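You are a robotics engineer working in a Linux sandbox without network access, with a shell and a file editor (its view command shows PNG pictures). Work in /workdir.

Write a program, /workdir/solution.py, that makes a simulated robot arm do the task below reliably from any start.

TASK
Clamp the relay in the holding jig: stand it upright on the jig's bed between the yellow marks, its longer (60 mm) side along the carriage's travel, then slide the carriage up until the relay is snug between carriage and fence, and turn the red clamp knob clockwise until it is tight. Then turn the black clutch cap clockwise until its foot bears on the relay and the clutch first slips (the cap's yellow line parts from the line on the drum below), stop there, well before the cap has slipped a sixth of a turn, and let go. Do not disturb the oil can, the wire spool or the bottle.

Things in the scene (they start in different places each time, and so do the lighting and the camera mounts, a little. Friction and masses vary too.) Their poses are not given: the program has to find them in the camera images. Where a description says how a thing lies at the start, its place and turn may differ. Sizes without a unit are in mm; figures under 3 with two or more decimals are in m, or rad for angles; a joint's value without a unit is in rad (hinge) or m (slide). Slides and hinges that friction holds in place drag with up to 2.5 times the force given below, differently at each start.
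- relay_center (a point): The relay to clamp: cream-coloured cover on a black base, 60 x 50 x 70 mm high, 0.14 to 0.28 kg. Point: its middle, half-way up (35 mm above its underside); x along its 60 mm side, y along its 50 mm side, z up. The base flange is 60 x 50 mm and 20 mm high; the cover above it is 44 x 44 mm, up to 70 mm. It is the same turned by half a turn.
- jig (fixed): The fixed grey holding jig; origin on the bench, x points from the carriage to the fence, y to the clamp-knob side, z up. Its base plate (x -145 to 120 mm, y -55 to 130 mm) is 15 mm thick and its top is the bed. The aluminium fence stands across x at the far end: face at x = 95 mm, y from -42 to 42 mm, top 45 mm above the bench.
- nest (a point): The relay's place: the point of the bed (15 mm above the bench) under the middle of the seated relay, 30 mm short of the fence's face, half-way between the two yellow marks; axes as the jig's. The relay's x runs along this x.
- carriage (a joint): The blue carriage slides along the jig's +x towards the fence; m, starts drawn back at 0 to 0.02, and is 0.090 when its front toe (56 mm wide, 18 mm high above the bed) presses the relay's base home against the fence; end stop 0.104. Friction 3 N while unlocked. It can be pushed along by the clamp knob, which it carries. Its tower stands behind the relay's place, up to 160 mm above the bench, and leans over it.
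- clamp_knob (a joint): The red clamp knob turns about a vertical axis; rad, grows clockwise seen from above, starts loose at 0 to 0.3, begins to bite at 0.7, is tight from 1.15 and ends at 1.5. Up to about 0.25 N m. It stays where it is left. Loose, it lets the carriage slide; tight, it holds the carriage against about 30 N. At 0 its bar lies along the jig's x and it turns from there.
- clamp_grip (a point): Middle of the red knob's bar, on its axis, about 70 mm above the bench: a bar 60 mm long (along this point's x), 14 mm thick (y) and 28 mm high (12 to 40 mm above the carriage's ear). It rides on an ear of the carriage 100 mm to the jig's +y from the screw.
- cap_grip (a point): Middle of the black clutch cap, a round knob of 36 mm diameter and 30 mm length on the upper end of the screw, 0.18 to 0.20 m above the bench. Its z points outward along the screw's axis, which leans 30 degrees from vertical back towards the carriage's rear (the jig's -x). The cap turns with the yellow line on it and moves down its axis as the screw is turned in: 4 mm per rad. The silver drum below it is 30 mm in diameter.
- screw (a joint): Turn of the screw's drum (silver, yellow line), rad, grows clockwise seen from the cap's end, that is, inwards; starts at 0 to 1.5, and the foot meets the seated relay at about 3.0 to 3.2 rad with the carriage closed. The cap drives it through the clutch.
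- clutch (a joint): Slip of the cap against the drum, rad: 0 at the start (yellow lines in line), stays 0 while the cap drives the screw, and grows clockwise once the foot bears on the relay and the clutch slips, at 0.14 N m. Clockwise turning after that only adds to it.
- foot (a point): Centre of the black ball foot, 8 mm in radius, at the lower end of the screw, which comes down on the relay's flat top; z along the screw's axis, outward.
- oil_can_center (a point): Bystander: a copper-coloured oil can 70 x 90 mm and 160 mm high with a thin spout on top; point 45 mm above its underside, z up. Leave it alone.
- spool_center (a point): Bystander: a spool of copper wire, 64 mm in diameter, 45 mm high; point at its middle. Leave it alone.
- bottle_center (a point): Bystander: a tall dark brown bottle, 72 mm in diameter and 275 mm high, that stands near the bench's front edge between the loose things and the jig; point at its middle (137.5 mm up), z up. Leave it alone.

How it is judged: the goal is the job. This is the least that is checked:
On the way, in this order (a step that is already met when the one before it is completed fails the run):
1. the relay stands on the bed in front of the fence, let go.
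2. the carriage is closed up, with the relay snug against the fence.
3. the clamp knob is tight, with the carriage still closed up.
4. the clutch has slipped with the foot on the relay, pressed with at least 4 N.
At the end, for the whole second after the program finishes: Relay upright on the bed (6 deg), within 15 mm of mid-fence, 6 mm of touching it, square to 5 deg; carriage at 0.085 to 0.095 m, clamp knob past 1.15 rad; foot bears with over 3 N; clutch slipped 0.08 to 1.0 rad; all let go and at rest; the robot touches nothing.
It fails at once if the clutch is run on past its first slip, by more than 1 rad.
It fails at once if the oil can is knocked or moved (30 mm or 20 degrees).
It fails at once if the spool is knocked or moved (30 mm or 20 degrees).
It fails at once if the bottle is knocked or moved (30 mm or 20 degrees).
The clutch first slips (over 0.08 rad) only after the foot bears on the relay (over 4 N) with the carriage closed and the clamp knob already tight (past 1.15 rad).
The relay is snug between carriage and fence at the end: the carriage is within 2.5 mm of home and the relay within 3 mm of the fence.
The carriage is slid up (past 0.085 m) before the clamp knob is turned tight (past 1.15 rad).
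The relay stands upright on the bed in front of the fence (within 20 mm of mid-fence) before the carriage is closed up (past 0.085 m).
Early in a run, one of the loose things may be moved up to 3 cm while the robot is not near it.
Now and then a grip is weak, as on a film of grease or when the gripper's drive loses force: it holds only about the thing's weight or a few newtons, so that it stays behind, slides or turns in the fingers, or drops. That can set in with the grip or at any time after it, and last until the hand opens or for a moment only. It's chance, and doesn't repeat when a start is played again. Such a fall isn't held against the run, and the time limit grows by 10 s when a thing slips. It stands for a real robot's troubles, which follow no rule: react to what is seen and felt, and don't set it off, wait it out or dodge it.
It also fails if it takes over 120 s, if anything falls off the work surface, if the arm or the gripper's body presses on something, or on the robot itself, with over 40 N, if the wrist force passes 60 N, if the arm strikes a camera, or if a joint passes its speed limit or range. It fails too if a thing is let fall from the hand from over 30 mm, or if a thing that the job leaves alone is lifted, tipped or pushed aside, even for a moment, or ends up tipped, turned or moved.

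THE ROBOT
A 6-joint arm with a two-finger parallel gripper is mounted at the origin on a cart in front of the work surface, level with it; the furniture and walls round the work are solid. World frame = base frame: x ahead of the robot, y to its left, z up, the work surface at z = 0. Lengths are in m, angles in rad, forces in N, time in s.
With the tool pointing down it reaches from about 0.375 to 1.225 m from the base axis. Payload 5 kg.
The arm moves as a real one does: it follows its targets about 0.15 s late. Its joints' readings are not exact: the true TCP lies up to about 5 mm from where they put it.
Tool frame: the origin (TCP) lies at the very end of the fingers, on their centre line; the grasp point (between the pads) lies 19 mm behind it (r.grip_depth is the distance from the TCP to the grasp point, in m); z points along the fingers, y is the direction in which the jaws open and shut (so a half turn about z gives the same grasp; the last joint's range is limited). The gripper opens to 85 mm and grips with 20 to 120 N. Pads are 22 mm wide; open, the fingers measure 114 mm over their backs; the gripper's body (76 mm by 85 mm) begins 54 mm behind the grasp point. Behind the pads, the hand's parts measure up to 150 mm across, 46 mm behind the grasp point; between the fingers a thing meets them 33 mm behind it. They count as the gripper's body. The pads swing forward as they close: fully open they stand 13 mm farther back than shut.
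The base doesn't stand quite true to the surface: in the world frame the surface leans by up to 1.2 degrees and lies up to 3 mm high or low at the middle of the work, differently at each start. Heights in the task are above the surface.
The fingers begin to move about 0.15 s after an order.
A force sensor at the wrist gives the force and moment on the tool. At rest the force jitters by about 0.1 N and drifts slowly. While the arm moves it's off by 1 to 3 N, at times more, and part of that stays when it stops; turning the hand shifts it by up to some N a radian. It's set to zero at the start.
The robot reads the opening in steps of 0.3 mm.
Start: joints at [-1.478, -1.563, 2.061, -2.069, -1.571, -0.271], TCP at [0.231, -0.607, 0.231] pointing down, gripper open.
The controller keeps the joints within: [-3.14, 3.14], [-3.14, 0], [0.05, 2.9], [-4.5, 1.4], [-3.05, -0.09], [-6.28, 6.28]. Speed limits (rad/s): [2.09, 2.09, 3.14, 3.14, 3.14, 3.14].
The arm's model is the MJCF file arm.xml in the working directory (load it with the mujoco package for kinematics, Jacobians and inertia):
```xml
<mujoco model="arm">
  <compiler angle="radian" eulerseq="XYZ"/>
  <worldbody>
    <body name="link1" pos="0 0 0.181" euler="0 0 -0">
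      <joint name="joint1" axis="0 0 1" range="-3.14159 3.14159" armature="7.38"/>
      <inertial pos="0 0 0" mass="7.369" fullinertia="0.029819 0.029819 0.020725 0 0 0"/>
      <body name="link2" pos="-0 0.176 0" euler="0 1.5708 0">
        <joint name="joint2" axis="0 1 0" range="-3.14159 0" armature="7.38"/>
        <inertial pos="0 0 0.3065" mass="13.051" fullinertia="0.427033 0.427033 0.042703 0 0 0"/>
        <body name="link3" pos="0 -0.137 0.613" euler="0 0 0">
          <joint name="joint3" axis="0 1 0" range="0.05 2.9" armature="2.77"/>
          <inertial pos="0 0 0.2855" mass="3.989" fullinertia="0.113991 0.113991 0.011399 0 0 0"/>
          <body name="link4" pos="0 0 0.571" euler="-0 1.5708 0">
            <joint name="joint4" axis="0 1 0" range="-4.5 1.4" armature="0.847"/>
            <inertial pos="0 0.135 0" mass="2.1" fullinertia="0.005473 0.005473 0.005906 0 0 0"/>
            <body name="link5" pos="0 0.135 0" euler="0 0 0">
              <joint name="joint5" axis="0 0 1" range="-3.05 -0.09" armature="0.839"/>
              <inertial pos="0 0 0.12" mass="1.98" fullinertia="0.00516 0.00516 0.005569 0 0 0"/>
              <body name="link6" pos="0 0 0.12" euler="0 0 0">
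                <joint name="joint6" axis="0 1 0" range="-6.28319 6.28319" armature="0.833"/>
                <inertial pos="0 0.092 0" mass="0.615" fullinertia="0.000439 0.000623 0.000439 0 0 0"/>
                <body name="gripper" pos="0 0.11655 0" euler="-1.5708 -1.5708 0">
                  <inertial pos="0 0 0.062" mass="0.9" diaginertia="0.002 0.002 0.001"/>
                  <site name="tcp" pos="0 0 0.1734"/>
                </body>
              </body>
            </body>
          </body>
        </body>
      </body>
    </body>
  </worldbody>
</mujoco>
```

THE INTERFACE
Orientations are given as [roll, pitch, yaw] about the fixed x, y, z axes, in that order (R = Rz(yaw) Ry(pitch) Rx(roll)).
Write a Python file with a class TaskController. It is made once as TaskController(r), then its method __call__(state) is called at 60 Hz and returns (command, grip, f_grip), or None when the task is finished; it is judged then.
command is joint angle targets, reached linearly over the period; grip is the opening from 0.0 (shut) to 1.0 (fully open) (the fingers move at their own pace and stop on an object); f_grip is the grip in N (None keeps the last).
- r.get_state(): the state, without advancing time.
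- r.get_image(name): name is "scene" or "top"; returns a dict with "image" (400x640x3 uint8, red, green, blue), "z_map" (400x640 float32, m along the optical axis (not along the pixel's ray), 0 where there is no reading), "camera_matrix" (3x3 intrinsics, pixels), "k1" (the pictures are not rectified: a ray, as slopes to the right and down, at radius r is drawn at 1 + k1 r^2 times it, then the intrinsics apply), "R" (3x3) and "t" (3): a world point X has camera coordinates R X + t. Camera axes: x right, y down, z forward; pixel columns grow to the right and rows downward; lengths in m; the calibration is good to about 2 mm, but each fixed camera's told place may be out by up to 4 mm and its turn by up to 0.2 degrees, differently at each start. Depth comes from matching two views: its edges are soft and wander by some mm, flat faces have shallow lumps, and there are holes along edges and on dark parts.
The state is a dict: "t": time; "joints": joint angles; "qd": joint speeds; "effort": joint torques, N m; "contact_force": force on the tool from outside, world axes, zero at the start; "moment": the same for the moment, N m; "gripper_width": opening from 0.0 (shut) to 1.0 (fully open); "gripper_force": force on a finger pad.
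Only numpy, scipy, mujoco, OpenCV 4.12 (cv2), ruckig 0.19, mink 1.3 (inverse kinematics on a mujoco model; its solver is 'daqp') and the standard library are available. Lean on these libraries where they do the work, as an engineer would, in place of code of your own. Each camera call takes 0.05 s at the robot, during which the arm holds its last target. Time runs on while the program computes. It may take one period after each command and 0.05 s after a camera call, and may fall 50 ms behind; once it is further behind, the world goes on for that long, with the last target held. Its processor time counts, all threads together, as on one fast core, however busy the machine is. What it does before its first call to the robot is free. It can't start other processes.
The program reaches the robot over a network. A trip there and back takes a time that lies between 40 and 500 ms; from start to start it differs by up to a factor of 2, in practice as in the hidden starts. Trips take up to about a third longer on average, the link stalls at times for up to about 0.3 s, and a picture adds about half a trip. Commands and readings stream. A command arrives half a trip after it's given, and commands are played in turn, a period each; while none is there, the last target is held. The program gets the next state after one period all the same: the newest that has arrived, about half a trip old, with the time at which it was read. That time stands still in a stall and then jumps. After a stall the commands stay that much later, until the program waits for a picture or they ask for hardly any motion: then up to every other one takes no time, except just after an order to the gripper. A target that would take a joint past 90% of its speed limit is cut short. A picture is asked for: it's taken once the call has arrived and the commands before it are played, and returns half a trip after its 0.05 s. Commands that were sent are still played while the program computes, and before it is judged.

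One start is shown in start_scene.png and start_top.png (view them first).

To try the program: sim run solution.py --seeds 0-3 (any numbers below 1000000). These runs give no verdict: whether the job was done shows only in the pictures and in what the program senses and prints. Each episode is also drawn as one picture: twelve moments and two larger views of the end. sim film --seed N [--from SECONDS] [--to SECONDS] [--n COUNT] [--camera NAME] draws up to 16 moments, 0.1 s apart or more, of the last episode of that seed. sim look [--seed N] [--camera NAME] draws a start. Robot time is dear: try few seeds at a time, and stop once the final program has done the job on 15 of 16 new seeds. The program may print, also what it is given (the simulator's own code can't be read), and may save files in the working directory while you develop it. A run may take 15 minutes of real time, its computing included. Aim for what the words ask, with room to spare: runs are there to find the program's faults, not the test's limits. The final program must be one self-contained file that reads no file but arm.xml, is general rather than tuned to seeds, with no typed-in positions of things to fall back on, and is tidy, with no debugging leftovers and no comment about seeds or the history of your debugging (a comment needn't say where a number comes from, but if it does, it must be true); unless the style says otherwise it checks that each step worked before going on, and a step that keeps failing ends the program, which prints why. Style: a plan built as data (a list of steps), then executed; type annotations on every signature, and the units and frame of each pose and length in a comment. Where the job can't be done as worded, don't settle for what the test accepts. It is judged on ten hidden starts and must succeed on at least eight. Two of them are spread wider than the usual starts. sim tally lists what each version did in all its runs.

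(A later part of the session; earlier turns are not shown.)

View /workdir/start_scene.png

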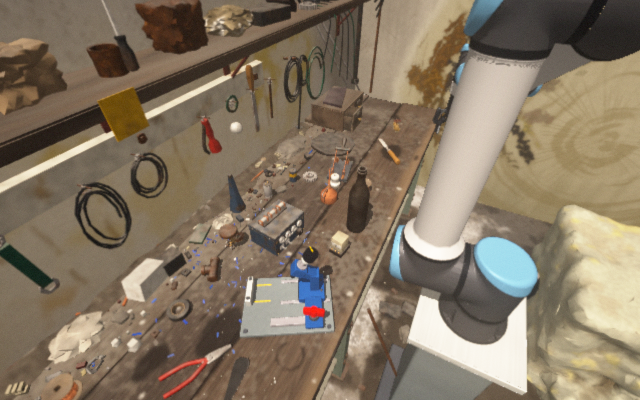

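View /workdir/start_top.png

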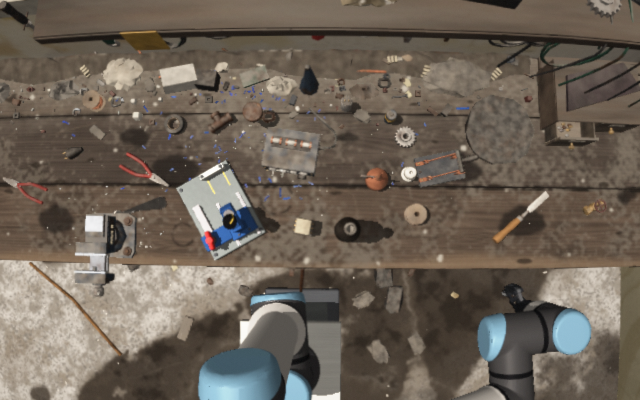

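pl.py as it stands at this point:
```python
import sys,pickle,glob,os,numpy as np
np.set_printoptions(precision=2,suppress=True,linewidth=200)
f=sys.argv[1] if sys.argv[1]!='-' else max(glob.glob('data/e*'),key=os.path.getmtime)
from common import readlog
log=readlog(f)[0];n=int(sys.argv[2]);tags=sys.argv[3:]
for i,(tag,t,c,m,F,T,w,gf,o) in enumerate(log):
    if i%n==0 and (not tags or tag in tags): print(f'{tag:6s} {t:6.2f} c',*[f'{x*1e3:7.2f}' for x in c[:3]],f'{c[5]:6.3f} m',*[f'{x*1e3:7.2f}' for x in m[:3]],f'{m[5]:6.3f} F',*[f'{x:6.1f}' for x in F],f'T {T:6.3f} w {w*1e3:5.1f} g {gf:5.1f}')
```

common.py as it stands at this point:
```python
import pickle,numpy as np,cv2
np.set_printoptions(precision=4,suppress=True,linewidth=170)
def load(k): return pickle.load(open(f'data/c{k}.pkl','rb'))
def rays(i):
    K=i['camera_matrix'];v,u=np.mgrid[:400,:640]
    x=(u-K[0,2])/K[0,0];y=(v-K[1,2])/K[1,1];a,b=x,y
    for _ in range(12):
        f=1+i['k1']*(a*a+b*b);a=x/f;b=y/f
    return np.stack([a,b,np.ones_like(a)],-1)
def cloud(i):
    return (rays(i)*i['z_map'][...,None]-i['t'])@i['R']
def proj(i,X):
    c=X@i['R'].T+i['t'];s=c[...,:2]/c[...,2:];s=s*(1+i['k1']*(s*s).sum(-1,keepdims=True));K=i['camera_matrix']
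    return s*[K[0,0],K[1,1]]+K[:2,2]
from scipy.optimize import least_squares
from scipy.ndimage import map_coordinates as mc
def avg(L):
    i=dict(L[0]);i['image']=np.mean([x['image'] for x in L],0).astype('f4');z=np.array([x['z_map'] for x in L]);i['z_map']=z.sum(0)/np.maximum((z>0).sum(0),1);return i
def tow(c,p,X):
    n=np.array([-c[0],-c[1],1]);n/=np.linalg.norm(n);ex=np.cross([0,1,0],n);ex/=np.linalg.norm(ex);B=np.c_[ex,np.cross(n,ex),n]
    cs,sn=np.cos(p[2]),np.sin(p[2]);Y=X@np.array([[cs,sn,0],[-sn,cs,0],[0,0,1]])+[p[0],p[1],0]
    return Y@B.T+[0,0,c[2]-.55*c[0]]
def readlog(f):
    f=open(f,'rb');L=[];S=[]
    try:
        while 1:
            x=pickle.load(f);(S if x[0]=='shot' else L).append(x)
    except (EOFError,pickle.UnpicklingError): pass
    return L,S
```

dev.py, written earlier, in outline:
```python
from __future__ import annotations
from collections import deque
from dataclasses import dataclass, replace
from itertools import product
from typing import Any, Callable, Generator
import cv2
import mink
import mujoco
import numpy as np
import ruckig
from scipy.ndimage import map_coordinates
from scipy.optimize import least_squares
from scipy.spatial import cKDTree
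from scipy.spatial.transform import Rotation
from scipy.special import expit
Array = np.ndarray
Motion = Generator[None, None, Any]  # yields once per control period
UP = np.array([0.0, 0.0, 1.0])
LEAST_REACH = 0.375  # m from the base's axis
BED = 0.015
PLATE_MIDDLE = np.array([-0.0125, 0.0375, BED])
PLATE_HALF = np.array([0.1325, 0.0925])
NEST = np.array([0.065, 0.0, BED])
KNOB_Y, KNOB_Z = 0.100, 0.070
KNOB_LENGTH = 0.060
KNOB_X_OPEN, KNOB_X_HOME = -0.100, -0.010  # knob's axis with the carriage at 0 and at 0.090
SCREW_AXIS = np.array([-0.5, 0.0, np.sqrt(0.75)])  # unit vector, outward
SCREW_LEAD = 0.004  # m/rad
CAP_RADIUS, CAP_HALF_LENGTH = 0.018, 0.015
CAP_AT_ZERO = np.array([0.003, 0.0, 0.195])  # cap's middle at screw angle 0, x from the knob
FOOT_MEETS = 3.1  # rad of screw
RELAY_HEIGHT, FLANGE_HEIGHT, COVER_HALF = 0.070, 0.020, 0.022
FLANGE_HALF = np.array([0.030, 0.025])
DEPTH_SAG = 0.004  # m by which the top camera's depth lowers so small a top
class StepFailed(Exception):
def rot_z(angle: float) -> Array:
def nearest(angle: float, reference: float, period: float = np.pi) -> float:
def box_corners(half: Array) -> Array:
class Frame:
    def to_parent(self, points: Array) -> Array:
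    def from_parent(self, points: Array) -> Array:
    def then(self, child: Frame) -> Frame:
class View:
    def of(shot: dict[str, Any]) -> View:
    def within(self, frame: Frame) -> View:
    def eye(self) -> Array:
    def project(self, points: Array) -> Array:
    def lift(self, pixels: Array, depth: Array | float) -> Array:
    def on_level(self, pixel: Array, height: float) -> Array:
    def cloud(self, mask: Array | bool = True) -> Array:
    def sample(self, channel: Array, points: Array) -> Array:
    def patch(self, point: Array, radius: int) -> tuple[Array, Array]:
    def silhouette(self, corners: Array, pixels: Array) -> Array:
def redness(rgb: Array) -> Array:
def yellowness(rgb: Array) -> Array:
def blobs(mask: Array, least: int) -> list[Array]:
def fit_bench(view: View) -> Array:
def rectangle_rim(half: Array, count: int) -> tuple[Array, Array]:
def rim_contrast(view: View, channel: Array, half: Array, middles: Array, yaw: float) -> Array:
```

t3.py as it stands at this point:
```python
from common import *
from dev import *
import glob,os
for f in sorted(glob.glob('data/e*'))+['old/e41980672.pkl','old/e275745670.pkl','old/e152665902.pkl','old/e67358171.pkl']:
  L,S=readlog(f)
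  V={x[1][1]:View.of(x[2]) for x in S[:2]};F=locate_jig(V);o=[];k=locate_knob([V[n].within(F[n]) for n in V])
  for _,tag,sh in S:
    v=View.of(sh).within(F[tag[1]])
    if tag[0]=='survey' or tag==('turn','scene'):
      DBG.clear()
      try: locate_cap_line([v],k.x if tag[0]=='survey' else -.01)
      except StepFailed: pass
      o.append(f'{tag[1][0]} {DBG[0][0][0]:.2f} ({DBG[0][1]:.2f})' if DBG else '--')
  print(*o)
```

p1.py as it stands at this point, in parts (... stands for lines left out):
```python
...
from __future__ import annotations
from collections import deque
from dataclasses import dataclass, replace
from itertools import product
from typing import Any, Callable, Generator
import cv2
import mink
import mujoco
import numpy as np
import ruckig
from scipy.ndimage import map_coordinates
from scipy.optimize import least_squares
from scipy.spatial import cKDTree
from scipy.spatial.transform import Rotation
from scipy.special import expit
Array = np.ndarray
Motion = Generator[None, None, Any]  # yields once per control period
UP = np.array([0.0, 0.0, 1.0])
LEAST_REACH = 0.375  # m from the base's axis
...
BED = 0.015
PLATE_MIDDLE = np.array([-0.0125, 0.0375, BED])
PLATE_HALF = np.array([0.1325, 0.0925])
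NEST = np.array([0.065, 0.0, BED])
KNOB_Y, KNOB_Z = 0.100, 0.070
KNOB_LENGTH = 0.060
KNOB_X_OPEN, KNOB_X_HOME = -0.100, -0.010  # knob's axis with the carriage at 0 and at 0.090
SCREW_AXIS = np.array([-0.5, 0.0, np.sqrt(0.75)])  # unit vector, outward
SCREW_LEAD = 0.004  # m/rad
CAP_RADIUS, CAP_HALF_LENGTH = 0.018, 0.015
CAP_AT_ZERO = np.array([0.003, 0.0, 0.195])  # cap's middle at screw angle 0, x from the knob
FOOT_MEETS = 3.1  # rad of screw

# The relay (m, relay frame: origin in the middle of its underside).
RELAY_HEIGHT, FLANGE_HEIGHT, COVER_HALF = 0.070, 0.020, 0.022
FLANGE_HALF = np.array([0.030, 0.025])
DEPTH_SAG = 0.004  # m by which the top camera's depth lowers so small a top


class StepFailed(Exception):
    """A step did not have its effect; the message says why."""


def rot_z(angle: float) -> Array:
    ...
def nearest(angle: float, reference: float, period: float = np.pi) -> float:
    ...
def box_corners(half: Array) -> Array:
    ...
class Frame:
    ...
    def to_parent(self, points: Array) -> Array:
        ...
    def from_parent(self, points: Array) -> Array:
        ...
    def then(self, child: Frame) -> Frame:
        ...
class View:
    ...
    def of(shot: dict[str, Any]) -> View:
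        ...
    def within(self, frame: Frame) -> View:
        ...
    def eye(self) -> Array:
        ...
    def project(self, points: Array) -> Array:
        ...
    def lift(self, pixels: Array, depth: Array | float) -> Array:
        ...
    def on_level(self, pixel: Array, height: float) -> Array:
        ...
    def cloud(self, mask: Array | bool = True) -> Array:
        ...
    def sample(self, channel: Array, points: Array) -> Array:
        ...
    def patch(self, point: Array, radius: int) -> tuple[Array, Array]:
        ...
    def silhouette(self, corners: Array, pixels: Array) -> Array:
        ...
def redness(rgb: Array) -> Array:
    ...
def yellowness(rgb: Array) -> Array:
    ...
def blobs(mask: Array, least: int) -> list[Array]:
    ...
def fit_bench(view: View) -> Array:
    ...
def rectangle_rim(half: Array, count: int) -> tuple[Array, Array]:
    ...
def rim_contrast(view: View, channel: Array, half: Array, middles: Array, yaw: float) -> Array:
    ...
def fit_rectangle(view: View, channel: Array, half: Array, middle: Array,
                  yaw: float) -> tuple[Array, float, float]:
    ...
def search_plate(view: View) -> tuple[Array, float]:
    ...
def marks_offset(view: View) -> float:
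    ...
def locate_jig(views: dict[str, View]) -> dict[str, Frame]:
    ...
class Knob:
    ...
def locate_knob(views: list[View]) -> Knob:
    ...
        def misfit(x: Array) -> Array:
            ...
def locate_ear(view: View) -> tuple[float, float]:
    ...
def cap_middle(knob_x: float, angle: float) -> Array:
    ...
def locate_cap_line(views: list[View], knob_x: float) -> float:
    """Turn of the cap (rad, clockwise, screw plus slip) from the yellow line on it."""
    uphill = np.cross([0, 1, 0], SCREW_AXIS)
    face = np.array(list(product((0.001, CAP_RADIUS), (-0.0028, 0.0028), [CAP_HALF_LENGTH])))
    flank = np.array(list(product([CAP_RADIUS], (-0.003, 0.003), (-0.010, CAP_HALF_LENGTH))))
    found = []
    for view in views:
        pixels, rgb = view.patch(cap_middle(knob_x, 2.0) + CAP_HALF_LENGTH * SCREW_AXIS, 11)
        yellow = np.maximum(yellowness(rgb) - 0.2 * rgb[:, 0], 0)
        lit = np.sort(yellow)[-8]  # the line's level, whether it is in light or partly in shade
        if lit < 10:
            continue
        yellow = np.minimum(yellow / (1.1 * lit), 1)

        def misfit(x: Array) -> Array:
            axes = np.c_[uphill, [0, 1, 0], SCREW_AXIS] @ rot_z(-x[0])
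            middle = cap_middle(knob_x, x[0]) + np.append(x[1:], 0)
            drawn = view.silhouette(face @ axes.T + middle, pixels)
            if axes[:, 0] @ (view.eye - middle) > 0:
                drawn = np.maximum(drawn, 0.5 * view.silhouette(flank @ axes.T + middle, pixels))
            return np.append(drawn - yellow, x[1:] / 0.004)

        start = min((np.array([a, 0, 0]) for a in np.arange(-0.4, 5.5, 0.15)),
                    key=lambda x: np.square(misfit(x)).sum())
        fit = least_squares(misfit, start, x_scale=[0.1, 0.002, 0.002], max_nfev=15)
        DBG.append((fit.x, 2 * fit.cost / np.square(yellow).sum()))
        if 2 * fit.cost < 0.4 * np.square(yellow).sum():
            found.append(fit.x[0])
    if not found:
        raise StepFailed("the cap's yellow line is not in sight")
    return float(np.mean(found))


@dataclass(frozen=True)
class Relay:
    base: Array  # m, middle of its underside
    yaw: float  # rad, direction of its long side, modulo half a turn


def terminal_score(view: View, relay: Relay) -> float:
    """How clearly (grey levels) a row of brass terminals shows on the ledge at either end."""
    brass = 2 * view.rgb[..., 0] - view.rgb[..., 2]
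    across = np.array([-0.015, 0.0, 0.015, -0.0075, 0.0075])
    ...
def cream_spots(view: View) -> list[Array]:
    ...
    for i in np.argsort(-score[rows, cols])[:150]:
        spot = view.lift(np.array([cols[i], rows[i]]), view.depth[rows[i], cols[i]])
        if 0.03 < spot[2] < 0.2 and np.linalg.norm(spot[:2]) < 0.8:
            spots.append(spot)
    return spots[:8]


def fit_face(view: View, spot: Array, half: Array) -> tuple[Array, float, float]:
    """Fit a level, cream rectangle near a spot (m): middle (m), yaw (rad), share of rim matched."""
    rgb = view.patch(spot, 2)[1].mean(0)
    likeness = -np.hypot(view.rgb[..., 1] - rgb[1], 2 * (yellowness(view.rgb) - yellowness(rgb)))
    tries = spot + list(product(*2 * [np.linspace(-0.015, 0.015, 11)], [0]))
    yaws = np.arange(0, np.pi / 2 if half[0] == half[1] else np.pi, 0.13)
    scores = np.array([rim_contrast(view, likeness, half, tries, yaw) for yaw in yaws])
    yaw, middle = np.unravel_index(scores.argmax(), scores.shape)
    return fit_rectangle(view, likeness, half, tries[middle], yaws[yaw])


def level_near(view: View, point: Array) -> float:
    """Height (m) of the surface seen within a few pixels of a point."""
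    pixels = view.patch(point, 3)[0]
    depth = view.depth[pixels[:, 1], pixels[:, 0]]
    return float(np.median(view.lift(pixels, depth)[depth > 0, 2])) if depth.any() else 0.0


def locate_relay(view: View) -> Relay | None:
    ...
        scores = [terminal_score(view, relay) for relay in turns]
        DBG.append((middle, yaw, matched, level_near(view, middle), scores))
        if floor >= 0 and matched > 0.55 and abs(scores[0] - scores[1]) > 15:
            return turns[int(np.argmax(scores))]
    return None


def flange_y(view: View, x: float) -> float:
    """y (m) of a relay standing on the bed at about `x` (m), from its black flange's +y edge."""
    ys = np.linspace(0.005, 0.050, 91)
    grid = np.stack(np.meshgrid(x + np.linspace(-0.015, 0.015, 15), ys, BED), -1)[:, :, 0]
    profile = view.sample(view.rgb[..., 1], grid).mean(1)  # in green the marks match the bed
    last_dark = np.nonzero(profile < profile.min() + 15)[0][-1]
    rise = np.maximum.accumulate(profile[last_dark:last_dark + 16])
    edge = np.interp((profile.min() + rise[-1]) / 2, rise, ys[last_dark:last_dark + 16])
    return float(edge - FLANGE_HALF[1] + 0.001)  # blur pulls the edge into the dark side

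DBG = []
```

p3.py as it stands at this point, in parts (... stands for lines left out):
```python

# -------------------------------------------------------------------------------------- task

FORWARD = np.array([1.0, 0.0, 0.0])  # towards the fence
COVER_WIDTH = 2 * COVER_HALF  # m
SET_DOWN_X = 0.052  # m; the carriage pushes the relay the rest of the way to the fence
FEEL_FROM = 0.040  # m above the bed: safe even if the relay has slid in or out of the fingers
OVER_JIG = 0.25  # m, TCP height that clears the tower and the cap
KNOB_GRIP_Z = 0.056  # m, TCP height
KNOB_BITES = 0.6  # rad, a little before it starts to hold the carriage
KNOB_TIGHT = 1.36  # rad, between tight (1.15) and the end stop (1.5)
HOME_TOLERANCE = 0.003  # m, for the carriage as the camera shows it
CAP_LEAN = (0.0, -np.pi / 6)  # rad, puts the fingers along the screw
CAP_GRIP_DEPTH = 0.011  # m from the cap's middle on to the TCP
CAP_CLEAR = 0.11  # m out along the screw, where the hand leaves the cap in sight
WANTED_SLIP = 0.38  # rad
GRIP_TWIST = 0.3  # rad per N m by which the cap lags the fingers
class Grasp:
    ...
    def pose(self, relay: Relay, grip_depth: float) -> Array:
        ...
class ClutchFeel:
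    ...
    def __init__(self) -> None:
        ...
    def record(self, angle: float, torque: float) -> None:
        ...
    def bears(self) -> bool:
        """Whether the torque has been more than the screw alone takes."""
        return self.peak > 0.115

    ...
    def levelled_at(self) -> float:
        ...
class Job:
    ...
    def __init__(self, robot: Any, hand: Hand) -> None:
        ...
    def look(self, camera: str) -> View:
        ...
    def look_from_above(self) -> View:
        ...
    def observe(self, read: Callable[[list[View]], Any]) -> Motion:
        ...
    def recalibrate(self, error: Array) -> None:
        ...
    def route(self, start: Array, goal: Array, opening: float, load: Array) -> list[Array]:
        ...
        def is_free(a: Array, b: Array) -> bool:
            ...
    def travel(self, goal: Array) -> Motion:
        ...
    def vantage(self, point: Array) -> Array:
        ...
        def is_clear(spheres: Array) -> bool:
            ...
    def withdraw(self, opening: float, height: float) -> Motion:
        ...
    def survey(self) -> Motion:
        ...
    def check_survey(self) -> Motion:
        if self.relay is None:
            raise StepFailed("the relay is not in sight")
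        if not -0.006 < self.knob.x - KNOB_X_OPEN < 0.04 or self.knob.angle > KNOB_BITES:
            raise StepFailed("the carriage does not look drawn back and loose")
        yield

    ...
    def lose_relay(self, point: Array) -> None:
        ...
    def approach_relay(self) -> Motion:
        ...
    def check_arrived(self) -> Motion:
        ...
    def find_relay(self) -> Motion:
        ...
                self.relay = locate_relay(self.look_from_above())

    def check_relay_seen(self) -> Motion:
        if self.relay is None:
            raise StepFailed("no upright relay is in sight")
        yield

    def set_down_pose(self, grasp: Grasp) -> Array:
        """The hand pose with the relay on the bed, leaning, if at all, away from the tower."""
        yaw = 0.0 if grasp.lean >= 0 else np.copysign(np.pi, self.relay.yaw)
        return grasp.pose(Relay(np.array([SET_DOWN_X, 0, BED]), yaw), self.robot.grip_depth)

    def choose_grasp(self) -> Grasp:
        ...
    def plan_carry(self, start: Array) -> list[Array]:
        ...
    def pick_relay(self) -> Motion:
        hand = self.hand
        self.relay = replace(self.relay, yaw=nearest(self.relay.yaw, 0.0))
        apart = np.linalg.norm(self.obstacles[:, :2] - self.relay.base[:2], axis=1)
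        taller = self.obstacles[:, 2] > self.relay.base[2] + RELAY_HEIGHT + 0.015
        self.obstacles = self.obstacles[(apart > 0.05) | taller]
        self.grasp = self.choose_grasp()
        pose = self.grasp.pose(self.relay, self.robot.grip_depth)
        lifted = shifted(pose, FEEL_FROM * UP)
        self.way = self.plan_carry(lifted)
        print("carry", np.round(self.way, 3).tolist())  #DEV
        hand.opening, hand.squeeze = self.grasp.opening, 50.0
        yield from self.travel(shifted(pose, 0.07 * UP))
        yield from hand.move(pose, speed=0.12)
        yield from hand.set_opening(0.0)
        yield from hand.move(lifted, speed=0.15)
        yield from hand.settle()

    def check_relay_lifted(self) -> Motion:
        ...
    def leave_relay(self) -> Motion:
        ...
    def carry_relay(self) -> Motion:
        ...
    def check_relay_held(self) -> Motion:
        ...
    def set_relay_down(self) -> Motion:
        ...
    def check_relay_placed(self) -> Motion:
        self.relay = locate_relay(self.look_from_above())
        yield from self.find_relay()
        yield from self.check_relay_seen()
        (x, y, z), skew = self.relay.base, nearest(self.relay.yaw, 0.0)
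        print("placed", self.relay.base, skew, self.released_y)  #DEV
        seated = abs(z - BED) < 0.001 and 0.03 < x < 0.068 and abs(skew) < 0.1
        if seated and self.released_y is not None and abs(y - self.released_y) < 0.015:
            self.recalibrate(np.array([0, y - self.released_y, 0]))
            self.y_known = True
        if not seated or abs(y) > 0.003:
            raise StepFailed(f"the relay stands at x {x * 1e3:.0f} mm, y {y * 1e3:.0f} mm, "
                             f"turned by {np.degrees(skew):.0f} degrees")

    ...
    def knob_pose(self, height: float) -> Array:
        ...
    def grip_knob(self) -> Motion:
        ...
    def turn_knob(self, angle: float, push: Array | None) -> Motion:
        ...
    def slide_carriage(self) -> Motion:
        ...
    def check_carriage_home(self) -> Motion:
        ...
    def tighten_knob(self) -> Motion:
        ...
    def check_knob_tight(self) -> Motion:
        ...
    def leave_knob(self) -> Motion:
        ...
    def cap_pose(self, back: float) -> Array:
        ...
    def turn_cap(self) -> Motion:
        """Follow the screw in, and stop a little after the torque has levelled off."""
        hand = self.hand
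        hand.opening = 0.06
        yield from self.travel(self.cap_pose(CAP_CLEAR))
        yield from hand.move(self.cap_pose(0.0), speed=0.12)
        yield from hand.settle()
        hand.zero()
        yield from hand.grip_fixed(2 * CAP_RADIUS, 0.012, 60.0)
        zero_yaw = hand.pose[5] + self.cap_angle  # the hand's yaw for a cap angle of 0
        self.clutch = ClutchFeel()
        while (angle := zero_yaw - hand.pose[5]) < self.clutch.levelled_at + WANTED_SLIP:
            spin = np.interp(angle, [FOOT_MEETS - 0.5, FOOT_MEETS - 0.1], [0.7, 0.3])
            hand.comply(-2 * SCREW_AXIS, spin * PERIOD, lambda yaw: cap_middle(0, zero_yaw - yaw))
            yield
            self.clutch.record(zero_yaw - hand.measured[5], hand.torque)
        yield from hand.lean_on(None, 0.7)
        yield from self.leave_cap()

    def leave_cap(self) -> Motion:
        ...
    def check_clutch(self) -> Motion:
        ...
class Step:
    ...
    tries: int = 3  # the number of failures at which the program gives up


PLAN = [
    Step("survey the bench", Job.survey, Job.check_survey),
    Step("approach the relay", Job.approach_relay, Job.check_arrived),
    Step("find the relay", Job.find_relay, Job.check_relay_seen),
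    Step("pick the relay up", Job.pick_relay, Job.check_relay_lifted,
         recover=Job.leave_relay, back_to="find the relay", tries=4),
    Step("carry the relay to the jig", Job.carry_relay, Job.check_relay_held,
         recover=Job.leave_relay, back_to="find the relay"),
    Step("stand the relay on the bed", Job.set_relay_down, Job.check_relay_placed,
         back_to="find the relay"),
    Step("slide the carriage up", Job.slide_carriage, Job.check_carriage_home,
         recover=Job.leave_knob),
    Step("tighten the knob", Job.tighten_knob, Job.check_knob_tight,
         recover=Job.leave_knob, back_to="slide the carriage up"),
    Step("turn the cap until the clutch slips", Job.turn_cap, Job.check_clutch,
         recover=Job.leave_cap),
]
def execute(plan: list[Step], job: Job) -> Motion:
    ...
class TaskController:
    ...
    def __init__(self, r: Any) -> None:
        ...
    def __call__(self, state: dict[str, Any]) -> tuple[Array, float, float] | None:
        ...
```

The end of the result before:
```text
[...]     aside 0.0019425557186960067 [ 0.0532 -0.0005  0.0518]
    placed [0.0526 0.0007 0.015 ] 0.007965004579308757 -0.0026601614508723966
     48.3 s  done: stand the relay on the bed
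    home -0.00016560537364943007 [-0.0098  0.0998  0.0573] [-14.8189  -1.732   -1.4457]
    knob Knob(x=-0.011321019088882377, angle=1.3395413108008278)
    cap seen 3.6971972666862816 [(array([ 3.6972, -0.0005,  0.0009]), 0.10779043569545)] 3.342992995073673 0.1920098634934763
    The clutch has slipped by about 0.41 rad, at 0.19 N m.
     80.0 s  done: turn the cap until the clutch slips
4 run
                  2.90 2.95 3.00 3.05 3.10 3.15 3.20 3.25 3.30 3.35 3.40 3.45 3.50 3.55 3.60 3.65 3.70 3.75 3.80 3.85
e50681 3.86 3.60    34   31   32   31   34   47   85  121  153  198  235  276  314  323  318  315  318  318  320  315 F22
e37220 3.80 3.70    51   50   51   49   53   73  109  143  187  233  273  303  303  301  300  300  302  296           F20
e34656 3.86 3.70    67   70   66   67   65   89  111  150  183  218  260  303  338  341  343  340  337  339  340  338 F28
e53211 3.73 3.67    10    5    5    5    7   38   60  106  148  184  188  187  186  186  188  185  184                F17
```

```bash
cd /workdir; python pl.py data/e532118759.pkl 5 pick | awk '$(NF-2)<80' | cut -c1-14,33-42,66-140 | head -75
```

```bash
cd /workdir; ls -t pics | head -4; cp pics/$(ls -t pics | grep _16.png | head -1) a.png
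```

View /workdir/a.png

```text
pick     9.57   36.30 -0  36.47 -0.232 F    0.9    0.4   -0.2 T  0.005 w  77.4 g   0.0
pick     9.66   36.30 -0  36.33 -0.232 F    0.8    0.3    0.1 T  0.007 w  65.9 g   0.0
pick     9.72   36.30 -0  36.30 -0.232 F    0.8    0.4    0.1 T  0.006 w  56.2 g   0.0
pick     9.81   36.31 -0  36.35 -0.232 F    0.3    2.4    7.1 T  0.005 w  44.4 g  46.5
pick     9.88   38.30 -0  36.53 -0.232 F    0.4    1.8    8.6 T  0.007 w  44.1 g  51.8
pick     9.93   47.13 -0  36.54 -0.232 F    1.1    0.2    3.6 T  0.008 w  44.1 g  51.9
pick    10.06   59.47 -0  36.52 -0.232 F    1.1    0.2    3.3 T  0.008 w  44.1 g  51.9
pick    10.15   70.81 -0  36.41 -0.232 F    0.8   -0.1    1.1 T  0.008 w  44.7 g   4.3
pick    10.20   75.92 -0  36.37 -0.232 F    0.8   -0.1    0.5 T  0.010 w  44.7 g   3.4
pick    10.28   76.30 -0  36.38 -0.232 F    0.8   -0.1    0.3 T  0.009 w  44.7 g   3.2
pick    10.37   76.30 -0  37.57 -0.232 F    0.9    0.0   -0.8 T  0.008 w  44.7 g   3.0
pick    10.48   76.30 -0  46.63 -0.232 F    1.0    0.5   -1.4 T  0.009 w  44.7 g   2.3
pick    10.56   76.30 -0  56.29 -0.232 F    0.9    0.5   -0.8 T  0.006 w  44.7 g   2.6
pick    10.59   76.30 -0  60.80 -0.232 F    0.9    0.5   -0.3 T  0.009 w  44.7 g   3.0
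pick    10.73   76.30 -0  73.63 -0.232 F    1.0    0.4    0.5 T  0.010 w  35.7 g   0.0
pick    10.79   76.30 -0  75.30 -0.232 F    1.1    0.3    0.5 T  0.010 w  26.6 g   0.0
pick    10.91   76.30 -0  76.18 -0.232 F    0.9    0.4    0.3 T  0.008 w   7.7 g   0.0
pick    10.98   76.30 -0  76.26 -0.232 F    0.9    0.5    0.1 T  0.004 w   0.0 g   0.0
pick    11.07   76.30 -0  76.30 -0.232 F    0.9    0.4   -0.0 T  0.005 w   0.0 g   0.0
pick    11.16   76.30 -0  76.30 -0.232 F    0.9    0.4    0.0 T  0.004 w   0.0 g   0.0
pick    11.22   76.30 -0  76.29 -0.232 F    0.9    0.5   -0.0 T  0.007 w   0.0 g   0.0
pick    11.32   76.30 -0  76.28 -0.232 F    0.9    0.4   -0.0 T  0.007 w   0.0 g   0.0
pick    11.40   76.30 -0  76.30 -0.232 F    1.0    0.5    0.0 T  0.006 w   0.0 g   0.0
pick    11.45   76.30 -0  76.29 -0.232 F    0.9    0.4   -0.1 T  0.006 w   0.0 g   0.0
pick    11.53   76.30 -0  76.30 -0.232 F    0.9    0.4   -0.1 T  0.003 w   0.0 g   0.0
pick    11.62   76.30 -0  76.29 -0.232 F    0.9    0.4   -0.0 T  0.003 w   0.0 g   0.0
pick    11.74   76.30 -0  76.32 -0.232 F    0.9    0.4   -0.0 T  0.005 w   1.3 g   0.0
pick    11.82   76.30 -0  76.30 -0.232 F    0.9    0.4   -0.0 T  0.007 w  13.1 g   0.0
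pick    11.89   76.30 -0  76.31 -0.232 F    0.9    0.4    0.0 T  0.003 w  23.2 g   0.0
pick    11.99   76.30 -0  76.30 -0.232 F    0.9    0.4    0.1 T  0.006 w  38.0 g   0.0
pick    12.06   76.30 -0  76.31 -0.232 F    0.9    0.5    0.1 T  0.006 w  48.1 g   0.0
pick    12.13   76.30 -0  76.32 -0.232 F    0.9    0.5    0.0 T  0.005 w  58.9 g   0.0
pick    12.22   76.30 -0  76.28 -0.232 F    0.9    0.4   -0.1 T  0.005 w  70.6 g   0.0
pick    18.00   36.30 -0  36.45 -0.223 F    0.9    0.1   -0.0 T  0.013 w  75.0 g   0.0
pick    18.08   36.30 -0  36.31 -0.223 F    0.9    0.2    0.1 T  0.012 w  63.6 g   0.0
pick    18.16   36.30 -0  36.29 -0.223 F    0.8   -0.1    0.5 T  0.008 w  52.5 g   2.2
pick    18.23   36.31 -0  36.46 -0.223 F    0.8   -0.8    1.1 T  0.008 w  44.1 g  51.7
pick    18.30   38.30 -0  36.54 -0.223 F    1.2   -0.3    1.8 T  0.013 w  44.1 g  51.9
pick    18.41   47.13 -0  36.51 -0.223 F    1.2    0.0    3.1 T  0.014 w  44.1 g  51.8
pick    18.50   59.47 -0  36.47 -0.223 F    1.1   -0.1    2.0 T  0.015 w  44.7 g  15.6
pick    18.57   70.81 -0  36.39 -0.223 F    1.0   -0.2    0.8 T  0.013 w  44.7 g   6.1
pick    18.66   75.92 -0  36.36 -0.223 F    1.0   -0.2    0.8 T  0.012 w  44.7 g   5.8
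pick    18.74   76.30 -0  36.57 -0.223 F    1.0   -0.1   -0.0 T  0.012 w  44.7 g   5.6
pick    18.83   76.30 -0  39.63 -0.223 F    0.7   -0.0   -1.4 T  0.009 w  44.7 g   5.1
pick    18.87   76.30 -0  42.27 -0.223 F    0.6    0.0   -1.6 T  0.009 w  44.7 g   4.6
pick    18.98   76.30 -0  55.16 -0.223 F    0.6    0.3   -0.9 T  0.005 w  44.7 g   3.9
pick    19.08   76.30 -0  68.32 -0.223 F    0.9    0.6   -0.6 T  0.008 w  44.4 g   5.7
pick    19.14   76.30 -0  72.65 -0.223 F    0.8    0.5    0.5 T  0.009 w  38.4 g   0.0
pick    19.23   76.30 -0  75.37 -0.223 F    0.9    0.1    0.5 T  0.008 w  25.2 g   0.0
pick    19.32   76.30 -0  76.13 -0.223 F    0.8    0.3    0.0 T  0.008 w   9.1 g   0.0
pick    19.36   76.30 -0  76.24 -0.223 F    0.9    0.4   -0.1 T  0.007 w   3.7 g   0.0
pick    19.49   76.30 -0  76.29 -0.223 F    1.0    0.4   -0.1 T  0.006 w   0.0 g   0.0
pick    19.55   76.30 -0  76.31 -0.223 F    1.0    0.4   -0.1 T  0.009 w   0.0 g   0.0
pick    19.66   76.30 -0  76.29 -0.223 F    1.0    0.4   -0.1 T  0.008 w   0.0 g   0.0
pick    19.73   76.30 -0  76.29 -0.223 F    1.0    0.3   -0.1 T  0.006 w   0.0 g   0.0
pick    19.82   76.30 -0  76.29 -0.223 F    1.0    0.4   -0.1 T  0.007 w   0.0 g   0.0
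pick    19.91   76.30 -0  76.30 -0.223 F    0.9    0.4   -0.0 T  0.006 w   0.0 g   0.0
pick    19.98   76.30 -0  76.30 -0.223 F    1.0    0.4   -0.0 T  0.006 w   0.0 g   0.0
pick    20.08   76.30 -0  76.29 -0.223 F    1.0    0.3   -0.1 T  0.006 w   0.0 g   0.0
pick    20.16   76.30 -0  76.30 -0.223 F    1.0    0.4   -0.0 T  0.008 w   1.3 g   0.0
pick    20.24   76.30 -0  76.30 -0.223 F    1.0    0.4   -0.0 T  0.009 w  13.1 g   0.0
pick    20.33   76.30 -0  76.31 -0.223 F    1.0    0.4   -0.0 T  0.009 w  26.9 g   0.0
pick    20.40   76.30 -0  76.31 -0.223 F    1.0    0.4    0.0 T  0.008 w  37.0 g   0.0
pick    20.48   76.30 -0  76.30 -0.223 F    1.0    0.4    0.0 T  0.005 w  49.1 g   0.0
pick    20.58   76.30 -0  76.30 -0.223 F    1.0    0.3    0.0 T  0.007 w  63.9 g   0.0
pick    20.66   76.30 -0  76.29 -0.223 F    1.0    0.4   -0.1 T  0.005 w  74.3 g   0.0
pick    26.30   36.30 -0  36.47 -0.218 F    1.0    0.2   -0.0 T  0.010 w  76.4 g   0.0
pick    26.40   36.30 -0  36.33 -0.218 F    1.1    0.3    0.1 T  0.010 w  62.2 g   0.0
pick    26.48   36.30 -0  36.34 -0.218 F    1.1   -0.0    0.5 T  0.009 w  50.1 g   0.0
pick    26.57   36.55 -0  36.54 -0.218 F    1.1   -0.5    0.8 T  0.012 w  44.1 g  51.6
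pick    26.64   40.99 -0  36.54 -0.218 F    1.3    0.2    2.9 T  0.012 w  44.1 g  51.9
pick    26.73   51.99 -0  36.53 -0.218 F    1.2    0.3    3.3 T  0.009 w  44.1 g  51.9
pick    26.81   64.39 -0  36.53 -0.218 F    1.3    0.3    3.2 T  0.010 w  44.1 g  51.9
pick    26.88   73.81 -0  36.53 -0.218 F    1.3    0.3    3.3 T  0.009 w  44.1 g  51.9
pick    26.98   76.27 -0  36.57 -0.218 F    1.2    0.1    2.4 T  0.012 w  44.1 g  51.7
```

```text
film_31_16.png
film_31_15.png
film_31_14.png
film_31_13.png
```

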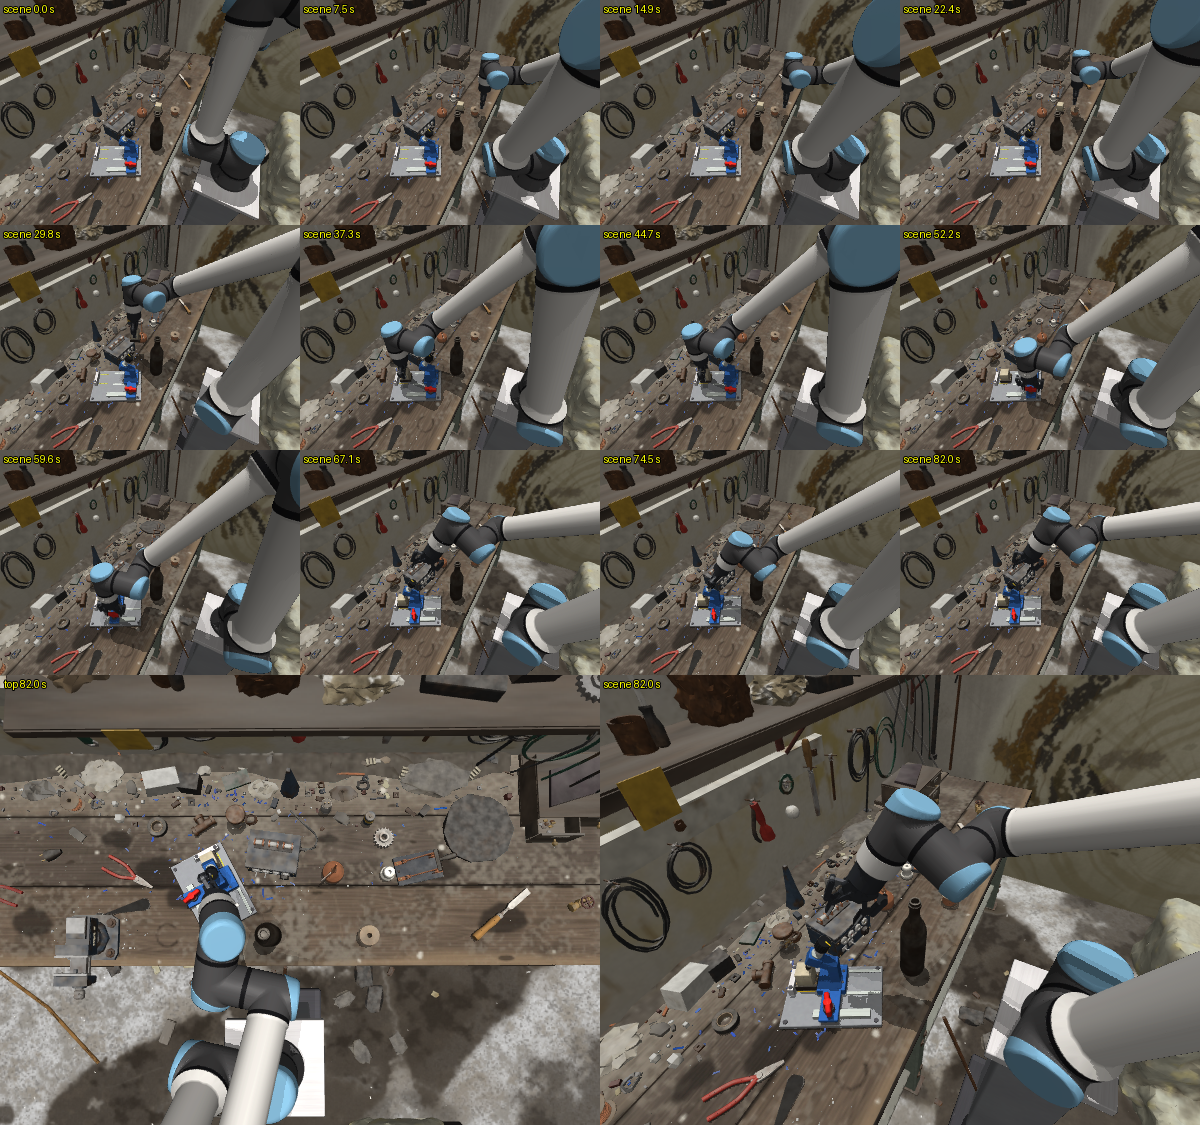

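```bash
cd /workdir; python - <<'E'
s=open('p1.py').read()
s=s.replace('''    base: Array  # m, middle of its underside
    yaw: float  # rad, direction of its long side, modulo half a turn
''','''    base: Array  # m, the point of its support under its middle
    yaw: float  # rad: upright, of its long side modulo half a turn; lying, from flange to top
    lying: bool = False
''')
s=s.replace("DEPTH_SAG =","LYING_AXIS = 0.025  # m, height of the cover's axis when the relay lies on its side\nDEPTH_SAG =")
a=s.index("def level_near(");b=s.index("def flange_y(")
s=s[:a]+'''def level_near(view: View, point: Array, radius: int) -> float:
    """Height (m) of the surface seen within `radius` pixels of a point."""
    pixels = view.patch(point, radius)[0]
    depth = view.depth[pixels[:, 1], pixels[:, 0]]
    return float(np.median(view.lift(pixels, depth)[depth > 0, 2])) if depth.any() else 0.0


def fit_cover(view: View, spot: Array, half: float, height: float) -> tuple[Array, float] | None:
    """Middle (m) and yaw (rad) of a square face of the cover with half side `half` (m) that is
    `height` (m) above its support, if there is one near a spot (m)."""
    middle, _, matched = fit_square(view, spot, half)
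    if matched < 0.45:
        return None
    floor = level_near(view, middle, 3) + DEPTH_SAG - height
    usual = BED if (abs(middle - PLATE_MIDDLE)[:2] < PLATE_HALF).all() else 0.0
    if floor < usual - 0.012:
        return None
    if floor < usual + 0.012:
        floor = usual
    middle, yaw, matched = fit_square(view, view.on_level(view.project(middle), floor + height), half)
    DBG.append((middle, yaw, matched, level_near(view, middle, 3)))  #DEV
    return (middle, yaw) if matched > 0.55 else None


def fit_upright(view: View, spot: Array) -> Relay | None:
    """An upright relay near a spot (m); its terminals tell the long side from the short."""
    if (top := fit_cover(view, spot, COVER_HALF, RELAY_HEIGHT)) is None:
        return None
    turns = [Relay(top[0] - RELAY_HEIGHT * UP, top[1] + quarter) for quarter in (0, np.pi / 2)]
    scores = [terminal_score(view, relay) for relay in turns]
    DBG.append(scores)  #DEV
    return turns[int(np.argmax(scores))] if abs(scores[0] - scores[1]) > 15 else None


def fit_lying(view: View, spot: Array) -> Relay | None:
    """A relay on its side near a spot (m); the flange is a dark, raised end of the cover."""
    height = LYING_AXIS + COVER_HALF
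    if (side := fit_cover(view, spot, 0.0235, height)) is None:
        return None
    middle, yaws = side[0], side[1] + np.arange(4) * np.pi / 2
    ends = middle - 0.035 * np.c_[np.cos(yaws), np.sin(yaws), np.zeros(4)]
    levels = np.array([level_near(view, end, 2) for end in ends])
    darkness = 1 - view.sample(view.rgb[..., 1], ends) / view.patch(middle, 2)[1][:, 1].mean()
    end = np.argmax(levels + 0.03 * darkness)
    DBG.append((levels, darkness))  #DEV
    if levels[end] < middle[2] - 0.025 or darkness[end] < 0.4:
        return None
    return Relay(middle - rot_z(yaws[end]) @ [FLANGE_HEIGHT / 2, 0, height], yaws[end], True)


def locate_relay(view: View) -> Relay | None:
    """Find the relay, upright or on its side, in a view from above."""
    spots = cream_spots(view)
    found = (fit(view, spot) for fit in (fit_upright, fit_lying) for spot in spots)
    return next(filter(None, found), None)


'''+s[b:]
s=s.replace('''def fit_face(view: View, spot: Array, half: Array) -> tuple[Array, float, float]:
    """Fit a level, cream rectangle near a spot (m): middle (m), yaw (rad), share of rim matched."""
    rgb = view.patch(spot, 2)[1].mean(0)
''','''def fit_square(view: View, spot: Array, half_side: float) -> tuple[Array, float, float]:
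    """Fit a level square of a spot's (m) colour: middle (m), yaw (rad), share of rim matched."""
    rgb, half = view.patch(spot, 2)[1].mean(0), np.full(2, half_side)
''').replace("np.arange(0, np.pi / 2 if half[0] == half[1] else np.pi, 0.13)","np.arange(0, np.pi / 2, 0.13)")
s=s.replace("        DBG.append((fit.x, 2 * fit.cost / np.square(yellow).sum()))","        DBG.append((fit.x, 2 * fit.cost / np.square(yellow).sum()))  #DEV").replace("\nDBG = []\n","DBG = []  #DEV\n")
open('p1.py','w').write(s)

s=open('p3.py').read()
s=s.replace('''        return self.peak > 0.115
''','''        return bool(self.torques) and self.peak > min(self.torques[0] + 0.05, 0.115)
''')
s=s.replace('''        while (angle := zero_yaw - hand.pose[5]) < self.clutch.levelled_at + WANTED_SLIP:
''','''        least = self.cap_angle + 0.15  # rad, enough to feel the torque on a second try
        while (angle := zero_yaw - hand.pose[5]) < max(self.clutch.levelled_at + WANTED_SLIP, least):
''')
s=s.replace('"no upright relay is in sight"','"the relay is not in sight"')
s=s.replace('''        apart = np.linalg.norm(self.obstacles[:, :2] - self.relay.base[:2], axis=1)
        taller = self.obstacles[:, 2] > self.relay.base[2] + RELAY_HEIGHT + 0.015
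        self.obstacles = self.obstacles[(apart > 0.05) | taller]
''','''        self.unmap_relay()
''')
s=s.replace('''    def set_down_pose(self''','''    def unmap_relay(self) -> None:
        """Take the relay itself out of the obstacles."""
        apart = np.linalg.norm(self.obstacles[:, :2] - self.relay.base[:2], axis=1)
        taller = self.obstacles[:, 2] > self.relay.base[2] + RELAY_HEIGHT + 0.015
        self.obstacles = self.obstacles[(apart > (0.06 if self.relay.lying else 0.05)) | taller]

    def room_along(self, way: list[Array], opening: float) -> float:
        """Least gap (m) between the robot and the obstacles or the bench along hand poses."""
        poses = np.vstack([np.linspace(a, b, 4) for a, b in zip(way, way[1:])])
        try:
            bodies = [self.hand.spheres(pose, opening) for pose in poses]
        except StepFailed:
            return -np.inf
        return min(min(clearance(body, self.obstacles), (body[:, 2] - body[:, 3]).min())
                   for body in bodies)

    def righting_poses(self, lean: float, turn: float) -> list[Array]:
        """Hand poses that take a lying relay at a `lean` (rad) towards its top, tip it upright
        while turning it by `turn` (rad) about the vertical, and stand it on the same spot."""
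        relay, depth = self.relay, self.robot.grip_depth
        yaw = nearest(relay.yaw, 0.0)
        sense = np.cos(relay.yaw - yaw)  # +1 if the top lies towards the hand's +x, else -1
        cover = Relay(relay.base + rot_z(relay.yaw) @ [0.016, 0, 0], yaw)
        grip = Grasp(LYING_AXIS + 0.006, sense * lean, 0.0).pose(cover, depth)
        stand = Grasp(0.051, sense * (lean - RIGHTING_TIP), 0.0).pose(
            Relay(relay.base, yaw + turn), depth)
        before, after = (shifted(pose, -0.06 * tool_axes(pose)[:, 2]) for pose in (grip, stand))
        return [pose_of([*before[:2], 0.33], yaw), before, grip, shifted(grip, 0.06 * UP),
                shifted(stand, FEEL_FROM * UP), stand, after, pose_of([*after[:2], 0.33], stand[5])]

    def right_relay(self) -> Motion:
        """Stand the relay up again if a drop has left it on its side."""
        if not self.relay.lying:
            return
        hand = self.hand
        self.unmap_relay()
        ways = (self.righting_poses(lean, turn) for lean, turn in
                product((0.8, 0.55, 1.05), (0.0, np.pi / 2, -np.pi / 2, np.pi)))
        way = next((way for way in ways if self.room_along(way, 0.076) > 0.004), None)
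        if way is None:
            raise StepFailed("there is no room for the hand to stand the relay up")
        print("right", self.relay, np.round(way, 3).tolist())  #DEV
        above, before, grip, lifted, tipped, stand, after, clear = way
        hand.opening, hand.squeeze = 0.076, 50.0
        yield from self.travel(above)
        yield from hand.move(before, speed=0.3)
        yield from hand.move(grip, speed=0.08)
        yield from hand.set_opening(0.0)
        yield from hand.move(lifted, speed=0.15)
        yield from hand.settle()
        if hand.width > COVER_HALF:
            yield from hand.move(tipped, spin=1.2)
            yield from hand.settle()
            hand.zero()
            yield from hand.touch_down(stand[2])
        else:
            after, clear = shifted(before, 0.06 * UP), above
        yield from hand.set_opening(0.076)
        yield from hand.move(after, speed=0.15)
        yield from hand.move(clear)
        self.lose_relay(self.relay.base)

    def check_relay_upright(self) -> Motion:
        yield from self.find_relay()
        yield from self.check_relay_seen()
        if self.relay.lying:
            raise StepFailed("the relay still lies on its side")

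    def set_down_pose(self''',1)
s=s.replace("OVER_JIG = 0.25","RIGHTING_TIP = 1.67  # rad; over a quarter turn, as a lying relay slopes down from its flange\nOVER_JIG = 0.25")
s=s.replace("        seated = abs(z - BED) < 0.001 and 0.03 < x < 0.068 and abs(skew) < 0.1\n","        if self.relay.lying:\n            raise StepFailed(\"the relay has fallen over\")\n        seated = abs(z - BED) < 0.001 and 0.03 < x < 0.068 and abs(skew) < 0.1\n")
s=s.replace('''    Step("pick the relay up"''','''    Step("have the relay upright", Job.right_relay, Job.check_relay_upright,
         back_to="find the relay"),
    Step("pick the relay up"''')
open('p3.py','w').write(s)
E
cat > inject.py <<'E'

# fault injection: lay the relay on its side before the first pick
_find=Job.check_relay_seen
def _seen(self):
    yield from _find(self)
    if getattr(self,'laid',0): return
    self.laid=1;h=self.hand;rl=self.relay;self.unmap_relay();d=self.robot.grip_depth
    ks=[0,2,1,3] if abs(rl.base[1]*1e3)%2<1 else [1,3,0,2]
    for k,lean,turn in product(ks,(.8,.55),(0,1.57,-1.57)):
        self.relay=Relay(rl.base,rl.yaw+k*np.pi/2-turn,True);w=self.righting_poses(lean,turn)[::-1]
        if self.room_along(w,.076)>.004: break
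    else: raise StepFailed('cannot inject')
    print('lay',k,lean,turn,self.relay);h.opening,h.squeeze=.076,50.
    yield from self.travel(w[0]);yield from h.move(w[1]);yield from h.move(w[2],.08);yield from h.set_opening(0.)
    yield from h.move(w[3],.15);yield from h.move(w[4],spin=1.2);yield from h.move(shifted(w[5],.012*UP),.15);yield from h.settle()
    yield from h.set_opening(.076);yield from h.move(w[6],.15);yield from h.move(w[7])
    self.lose_relay(rl.base);DBG.clear();yield from self.find_relay();print('found',self.relay,DBG)
    yield from _find(self)
PLAN[2]=replace(PLAN[2],check=_seen)
del PLAN[5:]
E
cat p1.py p2.py p3.py inject.py tail.py > dev.py; mv data/e* old; cat > t3.py <<'E'
from common import *
from dev import *
import glob,os
for f in sorted(glob.glob('old/e*')):
  L,S=readlog(f)
  try: V={x[1][1]:View.of(x[2]) for x in S[:2]};F=locate_jig(V)
  except Exception: continue
  o=[]
  for _,tag,sh in S:
    if tag[1]=='top' and tag[0]!='turn':
      v=View.of(sh).within(F['top']);DBG.clear();r=locate_relay(v)
      o.append('NONE' if r is None else f'{r.lying:d} {DBG[-2][2]:.2f} {abs(DBG[-1][0]-DBG[-1][1]):.0f}')
      # what else would pass, were the relay hidden?
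      for sp in cream_spots(v):
        if np.linalg.norm((sp-r.base)[:2])>.06 and (x:=fit_upright(v,sp) or fit_lying(v,sp)): o.append(f'FALSE {x}')
  print(' | '.join(o))
E
python t3.py; sim run dev.py --seeds 16-18 | grep -v -E "printed|done: (surv|appr)"|cut -c1-420
```

```text
0 1.00 21 | 0 1.00 46 | 0 0.75 88
0 0.96 74 | 0 1.00 94 | 0 0.74 95
0 0.98 61 | 0 0.99 74 | 0 0.94 66
0 1.00 86 | 0 1.00 59 | 0 1.00 64
0 1.00 67 | 0 1.00 87 | 0 0.97 72
0 0.93 53 | 0 0.98 55 | 0 0.63 92 | 0 0.88 85 | 0 0.74 77
0 0.93 53 | 0 0.85 45 | 0 0.64 78
0 0.94 72 | 0 0.94 67 | 0 0.77 32
0 1.00 70 | 0 1.00 54 | 0 0.98 47
0 1.00 43 | 0 0.99 56 | 0 1.00 37 | 0 1.00 51 | 0 1.00 95
0 1.00 73 | 0 1.00 40 | 0 1.00 53 | 0 1.00 50 | 0 0.99 73
0 1.00 67 | 0 1.00 87 | 0 0.64 24 | 0 0.97 84 | 0 0.97 88
0 1.00 83 | 0 1.00 86 | 0 0.99 87 | 0 0.99 89 | 0 1.00 53
0 0.97 59 | 0 0.94 52 | 0 1.00 61
0 0.86 46 | 0 0.99 53 | 0 0.97 91
0 1.00 50 | 0 1.00 50 | 0 1.00 41
0 0.81 81 | 0 0.80 80 | 0 1.00 37
seed 16: stopped at 15.79 s: the force at the wrist passed 60 N (15.79 s, 0.5 s of it while the program computed)
  peaks (forces smoothed over 0.04 s; joint_speed as a share of its limit): {'wrist_N': 62.64, 'joint_speed': 0.54}
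    data/e12458559.pkl
    lay 0 0.8 1.57 Relay(base=array([-0.2783, -0.3766,  0.    ]), yaw=-1.8017984402208758, lying=True)
seed 17: ran (47.98 s, 0.74 s of it while the program computed)
  peaks (forces smoothed over 0.04 s; joint_speed as a share of its limit): {'wrist_N': 47.89, 'joint_speed': 0.9}
    data/e170538932.pkl
    lay 1 0.8 0 Relay(base=array([-0.4061, -0.4392,  0.    ]), yaw=2.1711255514255474, lying=True)
    found Relay(base=array([-0.4016, -0.4387, -0.    ]), yaw=2.0745127402971675, lying=True) [(array([ 0.3379, -0.012 ,  0.07  ]), 1.298871856376222, 0.5, 0.07119293629203285), (array([ 0.3379, -0.012 ,  0.07  ]), 1.2988718760860265, 0.5, 0.07119293629203285), (array([0.3638, 0.0466, 0.0905]), 1.3034544896914608, 0.49166666666666664, 0.08650822566576126), (array([-0.4065, -0.4299,  0.047 ]), 0.5037164135022708, 0.666
     21.0 s  done: find the relay
    right Relay(base=array([-0.4016, -0.4387, -0.    ]), yaw=2.0745127402971675, lying=True) [[-0.424, -0.399, 0.33, 0.0, 0.0, -1.067], [-0.424, -0.399, 0.06, -0.701, -0.386, -1.067], [-0.403, -0.436, 0.018, -0.701, -0.386, -1.067], [-0.403, -0.436, 0.078, -0.701, -0.386, -1.067], [-0.409, -0.426, 0.079, 0.762, 0.42, -1.067], [-0.409, -0.426, 0.039, 0.762, 0.42, -1.067], [-0.386, -0.466, 0.078, 0.762, 0.42, -1.067], 
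     41.6 s  done: have the relay upright
    grasp Grasp(height=0.055, lean=0.0, opening=0.085) 0.06663696742979171 Relay(base=array([-0.4046, -0.4251,  0.    ]), yaw=0.5019315643703686, lying=False)
    carry [[-0.405, -0.425, 0.171, 0.0, 0.0, 0.502], [0.052, 0.0, 0.171, 0.0, 0.0, 0.0], [0.052, 0.0, 0.091, 0.0, 0.0, 0.0]]
     46.3 s  done: pick the relay up
seed 18: ran (46.26 s, 1.78 s of it while the program computed)
  peaks (forces smoothed over 0.04 s; joint_speed as a share of its limit): {'wrist_N': 59.57, 'joint_speed': 0.7}
    data/e81401269.pkl
    lay 3 0.8 1.57 Relay(base=array([-0.1817, -0.2792,  0.    ]), yaw=5.362447003768542, lying=True)
    found Relay(base=array([-0.1746, -0.284 , -0.    ]), yaw=5.320579605499173, lying=True) [(array([-0.1689, -0.2922,  0.047 ]), 0.6081906251144829, 0.8083333333333333, 0.0456534251951005), (array([-0.003 ,  0.0002,  0.0022,  0.0429]), array([0.5175, 0.7118, 0.5911, 0.819 ], dtype=float32))]
     21.0 s  done: find the relay
    right Relay(base=array([-0.1746, -0.284 , -0.    ]), yaw=5.320579605499173, lying=True) [[-0.149, -0.321, 0.33, 0.0, 0.0, -0.963], [-0.149, -0.321, 0.06, 0.657, 0.457, -0.963], [-0.173, -0.286, 0.018, 0.657, 0.457, -0.963], [-0.173, -0.286, 0.078, 0.657, 0.457, -0.963], [-0.163, -0.276, 0.079, 0.497, -0.714, 0.608], [-0.163, -0.276, 0.039, 0.497, -0.714, 0.608], [-0.2, -0.302, 0.078, 0.497, -0.714, 0.608], [-0.2,
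     40.2 s  done: have the relay upright
    grasp Grasp(height=0.061, lean=0.0, opening=0.085) 0.018567194711756524 Relay(base=array([-0.17  , -0.2821,  0.    ]), yaw=-0.9550207632006518, lying=False)
    carry [[-0.17, -0.282, 0.192, 0.0, 0.0, -0.955], [-0.025, -0.168, 0.192, 0.0, 0.0, -0.478], [0.052, 0.0, 0.192, 0.0, 0.0, 0.0], [0.052, 0.0, 0.097, 0.0, 0.0, 0.0]]
     44.7 s  done: pick the relay up
seed 16 drawn, picture: /workdir/pics/film_34_16.png
seed 17 drawn, picture: /workdir/pics/film_34_17.png
seed 18 drawn, picture: /workdir/pics/film_34_18.png
3 run
```

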